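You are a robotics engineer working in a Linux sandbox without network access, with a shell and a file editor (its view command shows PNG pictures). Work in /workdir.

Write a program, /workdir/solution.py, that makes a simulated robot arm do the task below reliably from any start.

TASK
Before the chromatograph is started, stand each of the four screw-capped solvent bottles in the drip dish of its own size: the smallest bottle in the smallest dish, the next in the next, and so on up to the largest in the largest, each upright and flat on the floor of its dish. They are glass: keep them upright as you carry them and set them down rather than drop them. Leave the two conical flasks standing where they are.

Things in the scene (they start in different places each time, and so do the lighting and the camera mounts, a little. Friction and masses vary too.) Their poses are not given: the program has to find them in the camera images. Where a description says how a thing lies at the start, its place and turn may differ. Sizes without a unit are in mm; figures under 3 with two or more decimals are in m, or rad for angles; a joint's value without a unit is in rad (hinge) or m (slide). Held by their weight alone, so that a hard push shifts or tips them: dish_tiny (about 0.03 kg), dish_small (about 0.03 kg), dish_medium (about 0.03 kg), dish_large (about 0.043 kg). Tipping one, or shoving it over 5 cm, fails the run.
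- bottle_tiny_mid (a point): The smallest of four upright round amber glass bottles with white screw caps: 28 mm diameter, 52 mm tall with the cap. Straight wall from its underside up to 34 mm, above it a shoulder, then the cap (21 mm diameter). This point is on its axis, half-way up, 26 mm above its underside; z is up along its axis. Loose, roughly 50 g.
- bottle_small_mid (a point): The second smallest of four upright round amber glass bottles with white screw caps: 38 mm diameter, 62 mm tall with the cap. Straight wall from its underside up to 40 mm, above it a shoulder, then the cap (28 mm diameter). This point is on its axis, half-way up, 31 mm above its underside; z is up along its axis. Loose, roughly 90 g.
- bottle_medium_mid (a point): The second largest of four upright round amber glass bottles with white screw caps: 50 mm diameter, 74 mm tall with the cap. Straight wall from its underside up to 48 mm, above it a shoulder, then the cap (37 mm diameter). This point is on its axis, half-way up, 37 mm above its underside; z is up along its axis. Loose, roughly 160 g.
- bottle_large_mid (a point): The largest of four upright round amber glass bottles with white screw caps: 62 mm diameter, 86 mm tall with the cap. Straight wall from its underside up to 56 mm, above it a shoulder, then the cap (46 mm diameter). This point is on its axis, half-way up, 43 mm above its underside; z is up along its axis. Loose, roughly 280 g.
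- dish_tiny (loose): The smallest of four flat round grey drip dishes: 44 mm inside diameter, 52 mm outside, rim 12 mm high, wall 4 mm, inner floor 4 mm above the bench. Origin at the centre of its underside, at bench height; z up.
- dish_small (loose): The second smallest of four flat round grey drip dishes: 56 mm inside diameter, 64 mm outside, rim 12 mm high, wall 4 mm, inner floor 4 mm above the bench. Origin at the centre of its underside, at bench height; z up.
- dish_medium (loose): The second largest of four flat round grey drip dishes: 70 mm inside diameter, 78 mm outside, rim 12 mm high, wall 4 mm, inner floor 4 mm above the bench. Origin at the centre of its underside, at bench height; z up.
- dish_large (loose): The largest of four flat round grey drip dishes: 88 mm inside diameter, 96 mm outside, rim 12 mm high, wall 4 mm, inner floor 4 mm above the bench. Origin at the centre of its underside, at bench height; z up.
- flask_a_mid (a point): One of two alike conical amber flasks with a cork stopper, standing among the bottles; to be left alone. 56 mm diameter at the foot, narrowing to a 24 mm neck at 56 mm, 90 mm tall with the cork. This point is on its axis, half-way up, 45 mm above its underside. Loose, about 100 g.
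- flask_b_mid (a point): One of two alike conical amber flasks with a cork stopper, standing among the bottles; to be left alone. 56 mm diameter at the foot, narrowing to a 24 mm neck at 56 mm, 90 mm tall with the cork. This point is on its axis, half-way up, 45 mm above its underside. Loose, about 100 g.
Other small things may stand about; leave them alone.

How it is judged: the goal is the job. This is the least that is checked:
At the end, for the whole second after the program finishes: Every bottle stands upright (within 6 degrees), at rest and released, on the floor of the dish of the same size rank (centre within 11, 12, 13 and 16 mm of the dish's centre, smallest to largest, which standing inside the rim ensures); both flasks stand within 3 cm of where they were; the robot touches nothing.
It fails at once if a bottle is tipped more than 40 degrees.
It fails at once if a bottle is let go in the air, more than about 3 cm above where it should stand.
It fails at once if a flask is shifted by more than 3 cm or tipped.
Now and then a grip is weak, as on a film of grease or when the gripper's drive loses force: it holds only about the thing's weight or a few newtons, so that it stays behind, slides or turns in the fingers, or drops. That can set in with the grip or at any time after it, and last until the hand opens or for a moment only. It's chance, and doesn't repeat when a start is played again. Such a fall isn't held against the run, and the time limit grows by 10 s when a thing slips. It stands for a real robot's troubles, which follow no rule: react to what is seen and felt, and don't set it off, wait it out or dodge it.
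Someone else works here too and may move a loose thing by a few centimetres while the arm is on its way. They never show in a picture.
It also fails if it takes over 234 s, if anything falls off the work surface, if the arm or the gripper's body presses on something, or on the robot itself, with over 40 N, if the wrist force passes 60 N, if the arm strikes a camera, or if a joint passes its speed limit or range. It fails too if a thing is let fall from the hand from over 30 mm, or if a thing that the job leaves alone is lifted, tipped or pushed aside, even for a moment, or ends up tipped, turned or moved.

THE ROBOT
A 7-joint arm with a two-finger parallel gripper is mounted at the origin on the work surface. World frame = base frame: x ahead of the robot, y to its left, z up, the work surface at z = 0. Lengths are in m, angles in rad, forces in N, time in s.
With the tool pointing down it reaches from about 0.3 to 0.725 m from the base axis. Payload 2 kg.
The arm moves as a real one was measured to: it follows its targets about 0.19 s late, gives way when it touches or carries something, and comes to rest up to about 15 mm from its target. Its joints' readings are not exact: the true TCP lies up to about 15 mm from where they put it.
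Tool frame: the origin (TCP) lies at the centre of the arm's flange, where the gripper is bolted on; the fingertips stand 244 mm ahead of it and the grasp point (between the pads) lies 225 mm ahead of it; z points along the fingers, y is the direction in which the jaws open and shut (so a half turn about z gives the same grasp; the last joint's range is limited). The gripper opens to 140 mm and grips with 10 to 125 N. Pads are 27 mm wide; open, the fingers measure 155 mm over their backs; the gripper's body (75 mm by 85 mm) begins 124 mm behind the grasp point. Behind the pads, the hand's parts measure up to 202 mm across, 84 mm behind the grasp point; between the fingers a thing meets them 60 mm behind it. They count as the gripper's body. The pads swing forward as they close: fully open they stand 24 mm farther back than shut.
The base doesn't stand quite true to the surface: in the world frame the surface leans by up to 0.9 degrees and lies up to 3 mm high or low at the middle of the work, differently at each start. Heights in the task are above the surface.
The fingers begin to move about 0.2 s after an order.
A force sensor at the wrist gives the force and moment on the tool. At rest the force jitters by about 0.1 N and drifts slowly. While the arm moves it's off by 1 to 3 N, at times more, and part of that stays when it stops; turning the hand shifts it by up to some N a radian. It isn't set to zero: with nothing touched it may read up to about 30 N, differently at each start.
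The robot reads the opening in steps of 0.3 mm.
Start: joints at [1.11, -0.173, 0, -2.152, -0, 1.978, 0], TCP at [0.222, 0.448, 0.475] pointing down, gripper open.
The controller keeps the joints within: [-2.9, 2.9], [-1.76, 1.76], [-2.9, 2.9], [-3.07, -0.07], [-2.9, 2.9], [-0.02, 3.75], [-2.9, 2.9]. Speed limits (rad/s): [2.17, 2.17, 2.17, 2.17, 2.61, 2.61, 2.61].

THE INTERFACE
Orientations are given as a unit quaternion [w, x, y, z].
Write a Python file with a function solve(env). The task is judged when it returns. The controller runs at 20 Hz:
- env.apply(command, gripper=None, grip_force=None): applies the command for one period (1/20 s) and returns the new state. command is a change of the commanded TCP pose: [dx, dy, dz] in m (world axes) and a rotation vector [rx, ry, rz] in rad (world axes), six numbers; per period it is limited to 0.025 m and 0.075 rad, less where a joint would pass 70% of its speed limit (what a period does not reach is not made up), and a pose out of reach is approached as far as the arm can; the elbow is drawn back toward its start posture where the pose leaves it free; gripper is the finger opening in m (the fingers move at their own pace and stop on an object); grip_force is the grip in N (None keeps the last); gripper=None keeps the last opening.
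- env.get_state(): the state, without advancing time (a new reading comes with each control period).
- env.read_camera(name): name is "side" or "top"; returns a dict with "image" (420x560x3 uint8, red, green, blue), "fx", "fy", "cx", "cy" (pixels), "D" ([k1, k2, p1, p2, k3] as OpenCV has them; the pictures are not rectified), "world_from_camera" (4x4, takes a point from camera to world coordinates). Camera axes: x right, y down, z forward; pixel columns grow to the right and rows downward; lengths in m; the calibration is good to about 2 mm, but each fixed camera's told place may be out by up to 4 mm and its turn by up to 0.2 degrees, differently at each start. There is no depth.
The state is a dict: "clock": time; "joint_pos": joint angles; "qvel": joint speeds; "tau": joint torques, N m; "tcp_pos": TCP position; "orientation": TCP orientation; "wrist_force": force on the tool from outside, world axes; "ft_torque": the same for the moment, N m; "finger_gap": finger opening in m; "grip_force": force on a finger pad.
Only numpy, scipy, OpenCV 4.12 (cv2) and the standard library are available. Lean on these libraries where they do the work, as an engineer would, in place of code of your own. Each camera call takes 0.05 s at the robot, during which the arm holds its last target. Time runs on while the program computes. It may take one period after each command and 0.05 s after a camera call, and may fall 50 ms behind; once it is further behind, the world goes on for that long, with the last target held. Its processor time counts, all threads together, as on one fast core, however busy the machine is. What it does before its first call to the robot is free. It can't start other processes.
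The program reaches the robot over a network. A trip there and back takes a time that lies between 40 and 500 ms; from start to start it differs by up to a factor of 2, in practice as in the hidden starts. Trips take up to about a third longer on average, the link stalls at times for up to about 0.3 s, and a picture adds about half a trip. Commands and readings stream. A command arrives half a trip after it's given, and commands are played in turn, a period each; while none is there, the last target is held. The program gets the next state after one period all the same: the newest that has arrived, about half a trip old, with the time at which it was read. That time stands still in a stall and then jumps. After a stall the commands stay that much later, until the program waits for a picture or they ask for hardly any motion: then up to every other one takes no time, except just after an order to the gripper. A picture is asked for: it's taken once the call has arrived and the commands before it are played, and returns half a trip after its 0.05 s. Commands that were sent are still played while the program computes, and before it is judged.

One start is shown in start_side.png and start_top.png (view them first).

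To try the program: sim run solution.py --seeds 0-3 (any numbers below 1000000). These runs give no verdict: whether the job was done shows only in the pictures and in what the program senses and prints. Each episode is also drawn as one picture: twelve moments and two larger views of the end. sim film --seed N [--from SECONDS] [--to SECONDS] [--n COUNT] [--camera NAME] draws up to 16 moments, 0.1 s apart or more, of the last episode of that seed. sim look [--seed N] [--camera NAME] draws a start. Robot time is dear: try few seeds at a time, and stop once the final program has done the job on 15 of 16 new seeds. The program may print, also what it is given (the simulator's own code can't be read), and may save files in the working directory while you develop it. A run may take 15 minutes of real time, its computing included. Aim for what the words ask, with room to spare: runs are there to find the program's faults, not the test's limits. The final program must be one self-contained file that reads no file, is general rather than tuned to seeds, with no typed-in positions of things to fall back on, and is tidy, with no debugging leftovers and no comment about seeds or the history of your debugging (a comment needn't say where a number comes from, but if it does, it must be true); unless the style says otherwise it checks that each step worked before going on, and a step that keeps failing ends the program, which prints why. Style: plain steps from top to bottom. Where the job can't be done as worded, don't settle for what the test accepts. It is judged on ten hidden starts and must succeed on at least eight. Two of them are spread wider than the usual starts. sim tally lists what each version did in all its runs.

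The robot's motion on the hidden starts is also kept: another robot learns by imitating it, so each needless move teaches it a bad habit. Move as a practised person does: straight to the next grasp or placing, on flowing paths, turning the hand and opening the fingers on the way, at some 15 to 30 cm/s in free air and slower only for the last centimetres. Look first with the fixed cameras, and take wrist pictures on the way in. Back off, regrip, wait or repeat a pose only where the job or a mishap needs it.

View /workdir/start_side.png

View /workdir/start_top.png

```bash
cd /workdir; ls -la; sim --help; sim run --help; sim look --help; sim film --help; nproc; python3 -c "import cv2,scipy,numpy;print(cv2.__version__,scipy.__version__,numpy.__version__)"
```

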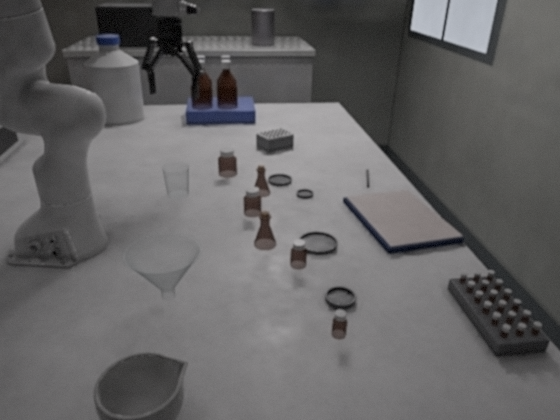

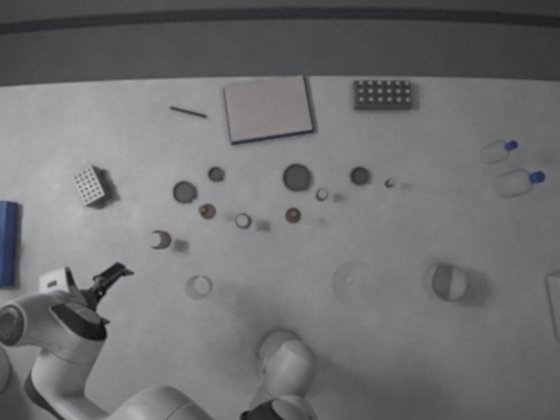

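```text
total 552
drwxr-xr-x  3 agent agent   4096 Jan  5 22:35 .
drwxr-xr-x 23 root  root    4096 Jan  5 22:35 ..
drwxr-xr-x  2 agent agent   4096 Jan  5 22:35 pics
-rw-r--r--  1 agent agent 280956 Jan  1  1970 start_side.png
-rw-r--r--  1 agent agent 268740 Jan  1  1970 start_top.png
usage: sim [-h] {run,look,film,tally} ...

positional arguments:
  {run,look,film,tally}

options:
  -h, --help            show this help message and exit
usage: sim run [-h] [--seeds SEEDS] [--film] program

positional arguments:
  program

options:
  -h, --help     show this help message and exit
  --seeds SEEDS
  --film
usage: sim look [-h] [--seed SEED] [--camera CAMERA]

options:
  -h, --help       show this help message and exit
  --seed SEED
  --camera CAMERA
usage: sim film [-h] [--seed SEED] [--from START] [--to STOP] [--n N]
                [--camera CAMERA]

options:
  -h, --help       show this help message and exit
  --seed SEED
  --from START
  --to STOP
  --n N
  --camera CAMERA
4
4.12.0 1.16.1 2.3.5
```

```bash
cd /workdir; mkdir -p data; cat > grab.py <<'E'
import numpy as np, pickle, time, os
def solve(env):
    s=env.get_state()
    d={'s':s}
    for n in ('top','side'):
        d[n]=[env.read_camera(n) for _ in range(2)]
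        print(env.get_state()['clock'])
    print(s)
    for n in ('top','side'): print({k:v for k,v in d[n][0].items() if k!='image'})
    fn='data/g_%d.pkl'%time.time_ns()
    print(fn, [a for a in dir(env) if not a.startswith('_')])
    pickle.dump(d,open(fn,'wb'))
E
time sim run grab.py --seeds 0-3; ls data pics; sim look --seed 5; ls pics
```

```text
seed 0: ran (4.58 s)
  peaks (forces smoothed over 0.04 s; joint_speed as a share of its limit): {'wrist_N': 0.03, 'joint_speed': 0.0}
  printed:
    1.3917
    3.0167
    {'clock': 0.0, 'joint_pos': array([ 1.10998519e+00, -1.74112587e-01, -1.80467513e-04, -2.15093433e+00,
           -1.80698533e-07,  1.97857501e+00,  6.11353030e-06]), 'qvel': array([-0.00232127, -0.00115076, -0.00195789,  0.00025995,  0.00113636,
            0.00372614,  0.00027707]), 'tau': array([ -0.09823261, -25.42674069,  -0.27420094,  23.63810298,
             0.6478525 ,   2.45907407,  -0.03780492]), 'tcp_pos': array([0.22244872, 0.44786035, 0.4758301 ]), 'orientation': array([-4.75081038e-04,  8.49952441e-01,  5.26858691e-01,  7.36900359e-04]), 'wrist_force': array([  7.28175408,  13.97139114, -23.40053946]), 'ft_torque': array([ 0.32613624, -0.43292033, -0.15877027]), 'grip_force': 0.0, 'finger_gap': 0.139988}
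    {'fx': 358.97968426694274, 'fy': 358.97968426694274, 'cx': 277.57998385925885, 'cy': 205.0166269456012, 'D': array([-0.08631549,  0.        ,  0.        ,  0.        ,  0.        ]), 'world_from_camera': array([[-0.00591195, -0.99214213,  0.12497615,  0.35446264],
           [-0.9999632 ,  0.0066425 ,  0.00542962, -0.01011275],
           [-0.00621711, -0.12493945, -0.99214489,  1.19241811],
           [ 0.        ,  0.        ,  0.        ,  1.        ]])}
    {'fx': 456.9349195978328, 'fy': 456.9349195978328, 'cx': 283.2496313815848, 'cy': 216.90622811417833, 'D': array([-0.01761198,  0.        ,  0.        ,  0.        ,  0.        ]), 'world_from_camera': array([[ 0.99286645, -0.04760239,  0.10931707,  0.37624779],
           [-0.11894485, -0.45900552,  0.88043515, -1.00646131],
           [ 0.00826632, -0.88715723, -0.46139324,  0.58737003],
           [ 0.        ,  0.        ,  0.        ,  1.        ]])}
    data/g_1799188584843525152.pkl ['MotionError', 'apply', 'get_state', 'read_camera']
seed 1: ran (4.44 s)
  peaks (forces smoothed over 0.04 s; joint_speed as a share of its limit): {'wrist_N': 0.05, 'joint_speed': 0.0}
  printed:
    1.325
    2.9
    {'clock': 0.0, 'joint_pos': array([ 1.11000028e+00, -1.74097477e-01, -1.43041328e-04, -2.15093619e+00,
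            9.93067921e-07,  1.97859071e+00, -1.77653557e-06]), 'qvel': array([-0.00195518, -0.00043389,  0.00230328,  0.00188502,  0.00113597,
            0.00162827,  0.00100994]), 'tau': array([ -0.29295006, -25.00633288,  -0.49151962,  23.7393506 ,
             0.66587177,   2.50154423,  -0.03644334]), 'tcp_pos': array([0.22242611, 0.44787548, 0.47582306]), 'orientation': array([-4.72467494e-04,  8.49936796e-01,  5.26883930e-01,  7.37779460e-04]), 'wrist_force': array([  2.07390215, -13.33654651,  -6.03460995]), 'ft_torque': array([-0.14274276,  0.04887291, -0.17253392]), 'grip_force': 0.0, 'finger_gap': 0.139988}
    {'fx': 358.97968426694274, 'fy': 358.97968426694274, 'cx': 277.57998385925885, 'cy': 205.0166269456012, 'D': array([-0.08631549,  0.        ,  0.        ,  0.        ,  0.        ]), 'world_from_camera': array([[-2.01084968e-02, -9.92348876e-01,  1.21816896e-01,
             3.54197887e-01],
           [-9.99797283e-01,  2.00830017e-02, -1.43720906e-03,
             1.06584822e-02],
           [-1.02023613e-03, -1.21821102e-01, -9.92551549e-01,
             1.21411991e+00],
           [ 0.00000000e+00,  0.00000000e+00,  0.00000000e+00,
             1.00000000e+00]])}
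    {'fx': 456.9349195978328, 'fy': 456.9349195978328, 'cx': 283.2496313815848, 'cy': 216.90622811417833, 'D': array([-0.01761198,  0.        ,  0.        ,  0.        ,  0.        ]), 'world_from_camera': array([[ 0.99025887, -0.09642222,  0.10044965,  0.38316576],
           [-0.13442632, -0.47402684,  0.87018855, -0.98648513],
           [-0.03628968, -0.87521501, -0.48237096,  0.60935562],
           [ 0.        ,  0.        ,  0.        ,  1.        ]])}
    data/g_1799188584985901015.pkl ['MotionError', 'apply', 'get_state', 'read_camera']
seed 2: ran (4.55 s)
  peaks (forces smoothed over 0.04 s; joint_speed as a share of its limit): {'wrist_N': 0.03, 'joint_speed': 0.0}
  printed:
    1.3667
    3.0
    {'clock': 0.0, 'joint_pos': array([ 1.10999159e+00, -1.74111263e-01, -1.96437305e-04, -2.15093535e+00,
           -3.10460718e-06,  1.97858799e+00,  8.97131100e-07]), 'qvel': array([ 0.00135822,  0.00048934,  0.00152079, -0.00148182,  0.0012447 ,
            0.0011844 ,  0.00054981]), 'tau': array([ -0.04969539, -25.51513751,  -0.24202462,  23.62039975,
             0.65547221,   2.45296808,  -0.06457645]), 'tcp_pos': array([0.22245403, 0.44785926, 0.4758301 ]), 'orientation': array([-4.77911529e-04,  8.49953215e-01,  5.26857432e-01,  7.41401791e-04]), 'wrist_force': array([ -0.54465375,  -5.06790326, -20.08629097]), 'ft_torque': array([ 0.20175249,  0.26491635, -0.07354633]), 'grip_force': 0.0, 'finger_gap': 0.139988}
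    {'fx': 358.97968426694274, 'fy': 358.97968426694274, 'cx': 277.57998385925885, 'cy': 205.0166269456012, 'D': array([-0.08631549,  0.        ,  0.        ,  0.        ,  0.        ]), 'world_from_camera': array([[ 0.01478312, -0.99121507,  0.13143112,  0.34559099],
           [-0.99974826, -0.01687156, -0.0147906 ,  0.01492679],
           [ 0.01687812, -0.13117939, -0.99121496,  1.21470159],
           [ 0.        ,  0.        ,  0.        ,  1.        ]])}
    {'fx': 456.9349195978328, 'fy': 456.9349195978328, 'cx': 283.2496313815848, 'cy': 216.90622811417833, 'D': array([-0.01761198,  0.        ,  0.        ,  0.        ,  0.        ]), 'world_from_camera': array([[ 0.99116367, -0.05428406,  0.12102821,  0.36968809],
           [-0.13205682, -0.4896312 ,  0.86187138, -0.99076784],
           [ 0.01247331, -0.8702382 , -0.49247324,  0.61741752],
           [ 0.        ,  0.        ,  0.        ,  1.        ]])}
    data/g_1799188584471014738.pkl ['MotionError', 'apply', 'get_state', 'read_camera']
seed 3: ran (4.53 s)
  peaks (forces smoothed over 0.04 s; joint_speed as a share of its limit): {'wrist_N': 0.03, 'joint_speed': 0.0}
  printed:
    1.3667
    2.975
    {'clock': 0.0, 'joint_pos': array([ 1.10997719e+00, -1.74112948e-01, -3.32707821e-04, -2.15093625e+00,
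            6.21905564e-06,  1.97858222e+00,  2.23852938e-06]), 'qvel': array([ 0.00020453,  0.00136565, -0.00078059, -0.00149912, -0.00028793,
           -0.00093768, -0.00013541]), 'tau': array([  0.34259855, -25.50341883,   0.20759349,  23.59729493,
             0.66992216,   2.4662231 ,  -0.03671551]), 'tcp_pos': array([0.22252262, 0.44782404, 0.47583001]), 'orientation': array([-4.90213138e-04,  8.49993692e-01,  5.26792131e-01,  7.30840728e-04]), 'wrist_force': array([ 6.59980705e+00, -2.07527664e-03,  6.64118088e-01]), 'ft_torque': array([ 0.00205982, -0.09149721, -0.04704044]), 'grip_force': 0.0, 'finger_gap': 0.139988}
    {'fx': 358.97968426694274, 'fy': 358.97968426694274, 'cx': 277.57998385925885, 'cy': 205.0166269456012, 'D': array([-0.08631549,  0.        ,  0.        ,  0.        ,  0.        ]), 'world_from_camera': array([[ 0.02340727, -0.99317296,  0.11427852,  0.34397687],
           [-0.99964297, -0.02177859,  0.0154798 ,  0.00540505],
           [-0.01288529, -0.11460006, -0.99332814,  1.21246516],
           [ 0.        ,  0.        ,  0.        ,  1.        ]])}
    {'fx': 456.9349195978328, 'fy': 456.9349195978328, 'cx': 283.2496313815848, 'cy': 216.90622811417833, 'D': array([-0.01761198,  0.        ,  0.        ,  0.        ,  0.        ]), 'world_from_camera': array([[ 0.99157343, -0.0390154 ,  0.12353109,  0.34692933],
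           [-0.12744895, -0.46467511,  0.87626127, -0.98212433],
           [ 0.02321414, -0.8846213 , -0.46573196,  0.58416799],
           [ 0.        ,  0.        ,  0.        ,  1.        ]])}
    data/g_1799188585108667518.pkl ['MotionError', 'apply', 'get_state', 'read_camera']
4 run
data:
g_1799188584471014738.pkl
g_1799188584843525152.pkl
g_1799188584985901015.pkl
g_1799188585108667518.pkl

pics:
picture: /workdir/pics/look_1.png
look_1.png

real	0m11.885s
user	0m0.033s
sys	0m0.014s
```

```bash
cd /workdir; python3 -c "
import cv2;print(cv2.imread('pics/look_1.png').shape)"; sim look --seed 5 --camera top;  python3 -c "
import cv2;print(cv2.imread('pics/look_2.png').shape)"
cat > v.py <<'E'
import pickle,glob,cv2,numpy as np
fs=sorted(glob.glob('data/g_*'))
T=[];S=[]
for f in fs:
    d=pickle.load(open(f,'rb'))
    T.append(cv2.resize(d['top'][0]['image'][135:275,110:450,::-1],None,fx=3,fy=3,interpolation=cv2.INTER_CUBIC))
    S.append(cv2.resize(d['side'][0]['image'][110:380,170:420,::-1],None,fx=3,fy=3,interpolation=cv2.INTER_CUBIC))
cv2.imwrite('t.png',np.vstack([np.hstack(T[:2]),np.hstack(T[2:4])]))
cv2.imwrite('s.png',np.vstack([np.hstack(S[:2]),np.hstack(S[2:4])]))
E
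python3 v.py
```

View /workdir/pics/look_1.png

View /workdir/t.png

View /workdir/s.png

```text
(420, 560, 3)
picture: /workdir/pics/look_2.png
(420, 560, 3)
```

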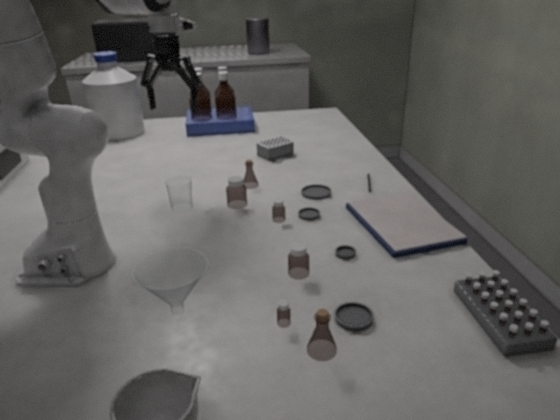

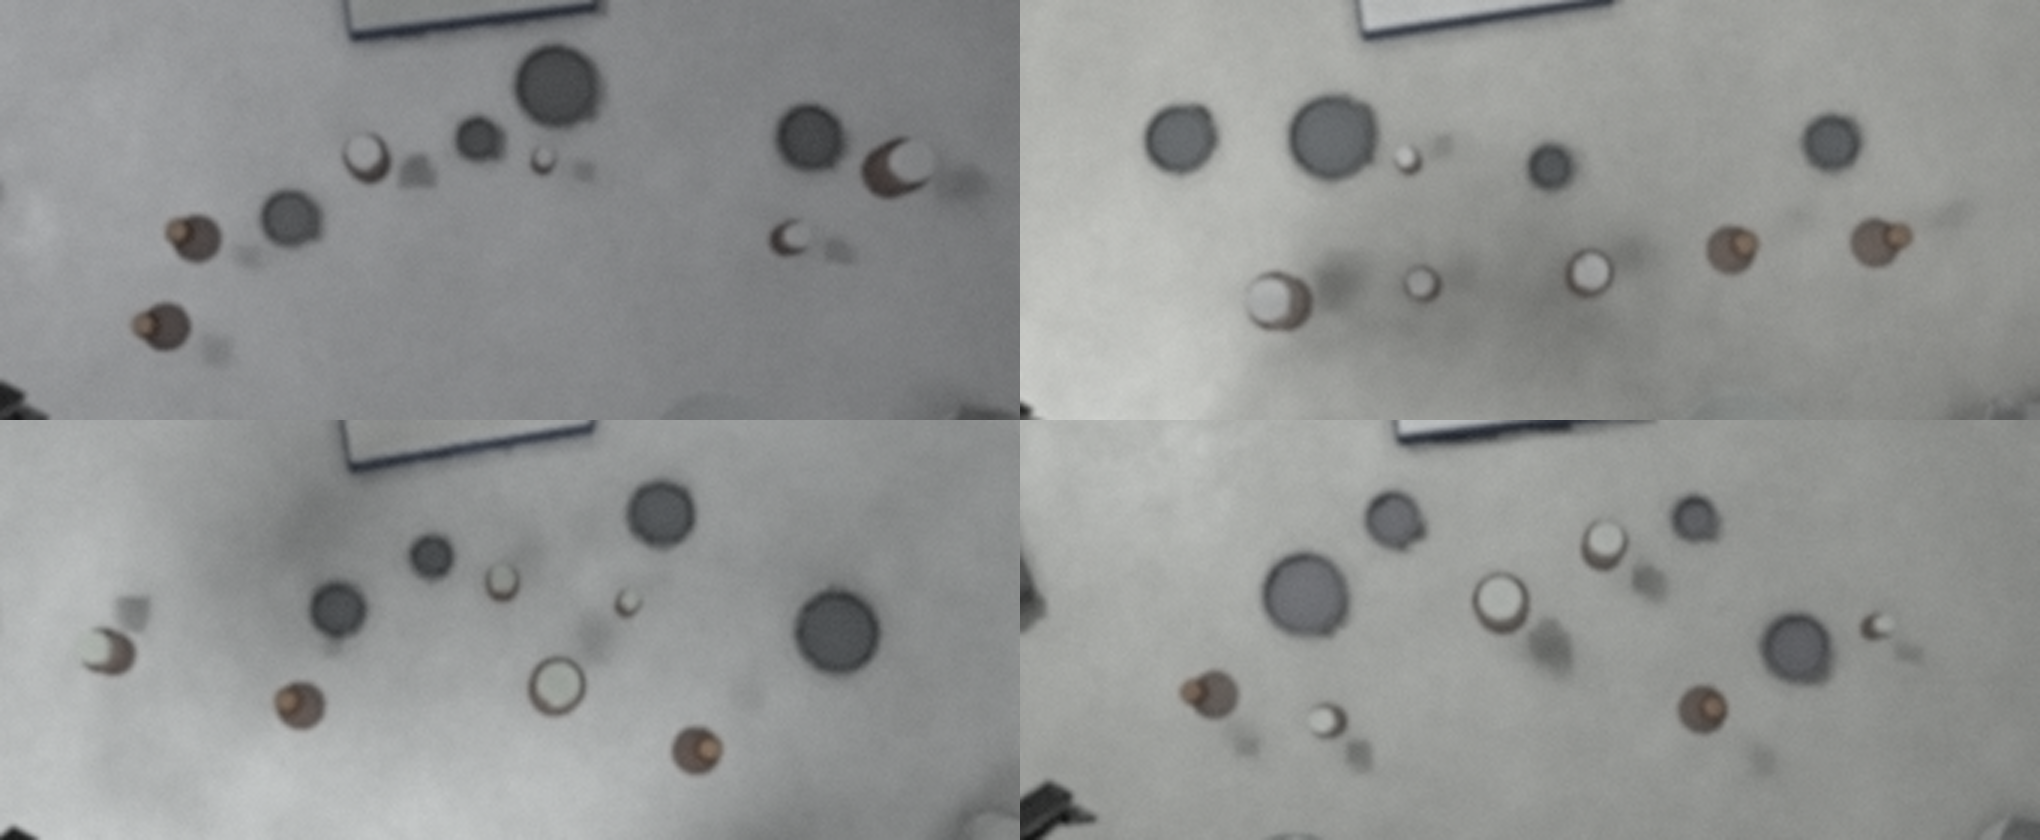

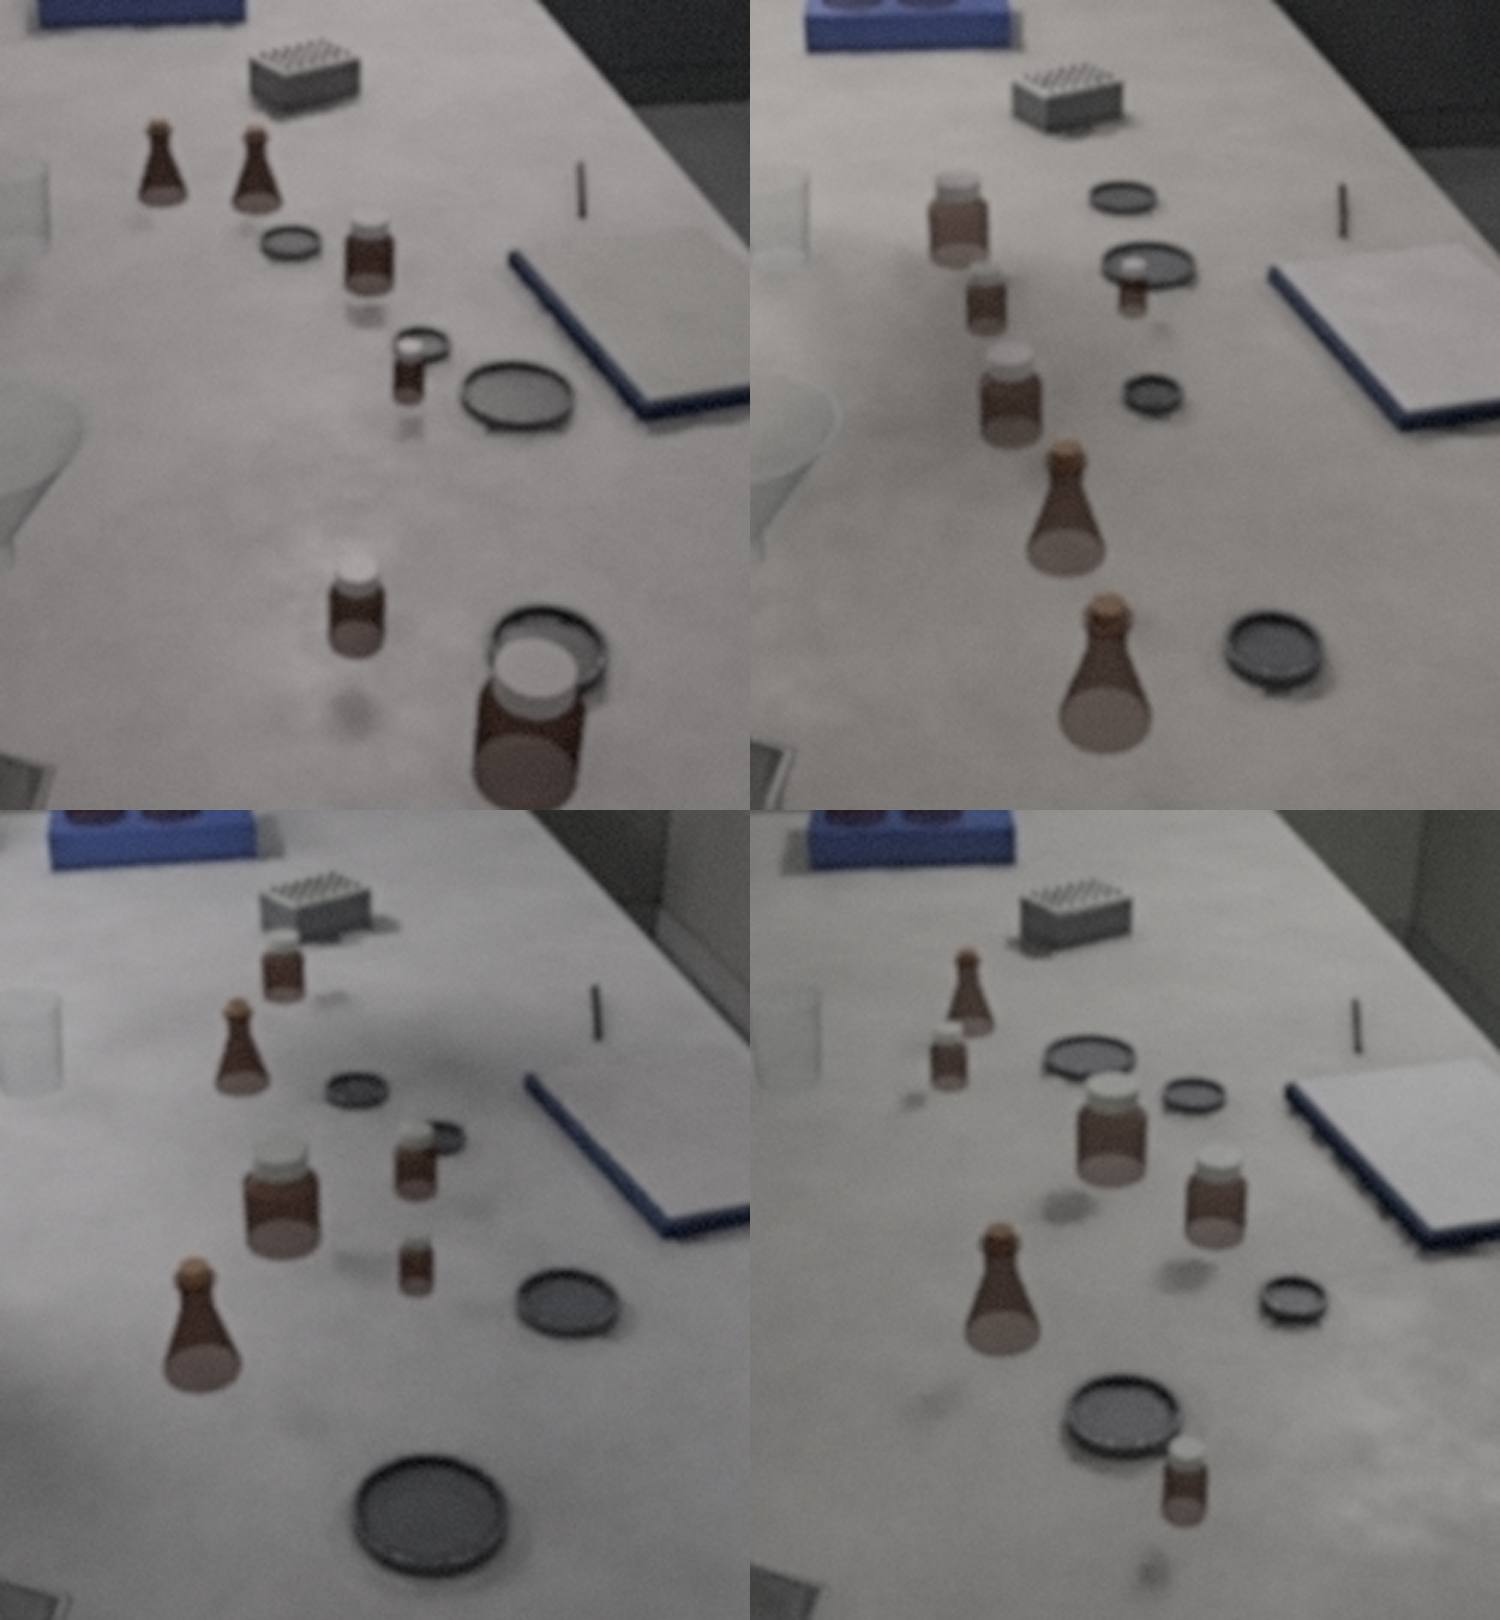

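```bash
cd /workdir; cat > exp1.py <<'E'
import numpy as np, pickle, time
from scipy.spatial.transform import Rotation as Ro
def solve(env):
    s=env.get_state(); log=[]; shots=[]
    rot=lambda s: Ro.from_quat(s['orientation'],scalar_first=True)
    C={'p':s['tcp_pos'].copy(),'R':rot(s)}
    G=np.array([0,0,.225])
    def step(p,R,g=None):
        s=env.apply(np.r_[p-C['p'],(R*C['R'].inv()).as_rotvec()],gripper=g); C['p']=p;C['R']=R
        log.append((s,p,R.as_quat()))
    def move(g1,R1,g=None):
        R0=C['R']; g0=C['p']+R0.apply(G); rv=(R1*R0.inv()).as_rotvec()
        n=int(20*max(np.linalg.norm(g1-g0)/.2,np.linalg.norm(rv)/.5,.8))
        for i in range(1,n+1):
            u=i/n;u=u*u*(3-2*u); R=Ro.from_rotvec(rv*u)*R0
            step(g0+(g1-g0)*u-R.apply(G),R,g)
        for i in range(20): step(C['p'],C['R'])
    def shot():
        d={n:env.read_camera(n) for n in('top','side')}; d['s']=env.get_state(); shots.append(d)
        s=d['s']; print(np.round(1000*(s['tcp_pos']-C['p']),1),np.round(1000*(rot(s)*C['R'].inv()).as_rotvec(),1),s['joint_pos'].round(2),s['finger_gap'],s['wrist_force'].round(1))
    def ori(yaw,tilt): return Ro.from_euler('z',yaw,degrees=True)*Ro.from_euler('y',tilt,degrees=True)*Ro.from_euler('x',180,degrees=True)
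    shot()
    for x,y,yaw,t,g in [(.5,.33,90,0,.14),(.58,.15,90,0,.1),(.58,.15,90,20,.1),(.58,0,90,25,.08),(.58,-.15,90,25,.08),(.58,-.15,90,0,.06),(.58,-.15,90,-20,.06),(.5,-.35,90,-20,.1),(.5,-.35,90,0,.04)]:
        move(np.array([x,y,.14]),ori(yaw,t),g); shot()
    pickle.dump((log,shots),open('data/e1.pkl','wb'))
E
sim run exp1.py --seeds 0; cat > v.py <<'E'
import pickle,glob,cv2,numpy as np
log,shots=pickle.load(open('data/e1.pkl','rb'))
T=[cv2.resize(d['top']['image'][90:330,80:480,::-1],None,fx=1.6,fy=1.6,interpolation=cv2.INTER_CUBIC) for d in shots[1:]]
S=[cv2.resize(d['side']['image'][40:340,150:450,::-1],None,fx=2,fy=2,interpolation=cv2.INTER_CUBIC) for d in shots[1:]]
cv2.imwrite('t.png',np.vstack([np.hstack(T[i:i+3]) for i in (0,3,6)]))
cv2.imwrite('s.png',np.vstack([np.hstack(S[i:i+3]) for i in (0,3,6)]))
E
python3 v.py; python3 -c "import matplotlib"
```

View /workdir/t.png

View /workdir/s.png

```text
seed 0: ran (35.6 s)
  peaks (forces smoothed over 0.04 s; joint_speed as a share of its limit): {'wrist_N': 1.94, 'joint_speed': 0.36}
  printed:
    [0. 0. 0.] [ 0. -0.  0.] [ 1.11 -0.17 -0.   -2.15  0.    1.98  0.  ] 0.139988 [  7.   13.8 -23.4]
    [-2.6 -2.8  0.1] [-8.8  4.  -6.5] [ 0.72  0.21 -0.15 -1.97  0.03  2.17 -1.  ] 0.139988 [  5.6  14.1 -23.6]
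    [-3.5 -1.3  0.1] [-6.1  6.9 -1.7] [ 0.39  0.21 -0.15 -1.97  0.03  2.17 -1.34] 0.099856 [  6.   14.1 -23.2]
    [-2.5 -1.1 -0.7] [25.3 -2.8 14.2] [ 0.51  0.33 -0.12 -1.82 -0.29  2.01 -1.05] 0.099856 [  5.3  13.9 -24.8]
    [ 6.1  1.4 -2.5] [ -0.6  13.3 -15.6] [ 0.38  0.27 -0.18 -1.94 -0.43  2.06 -1.13] 0.07994799999999999 [  5.6  13.3 -24.8]
    [ 6.8  0.2 -2.8] [  2.4  11.1 -12.8] [ 0.14  0.23 -0.22 -2.01 -0.48  2.2  -1.33] 0.07994799999999999 [  5.9  13.5 -24.6]
    [-2.4  1.7 -1.1] [-16.2 -14.9  -2.1] [-0.15  0.21 -0.11 -1.98  0.01  2.21 -1.83] 0.060039999999999996 [  5.8  14.3 -23.8]
    [-2.1  2.6 -0.8] [-18.2  -8.2  -4.6] [-0.4   0.33 -0.   -1.82  0.34  2.   -2.14] 0.060039999999999996 [  5.8  14.2 -22.3]
    [-0.9  4.2 -0.8] [ -3.3 -19.   -2.3] [-0.72  0.46 -0.01 -1.6   0.28  1.83 -2.41] 0.099856 [  5.5  13.8 -22.6]
    [ 5.5 -1.7 -2. ] [23.9  3.6 11.2] [-0.61  0.27 -0.   -1.89  0.02  2.14 -2.2 ] 0.040132 [  5.7  14.1 -23.1]
seed 0 drawn, picture: /workdir/pics/film_5_0.png
1 run
Traceback (most recent call last):
  File "<string>", line 1, in <module>
    import matplotlib
ModuleNotFoundError: No module named 'matplotlib'
```

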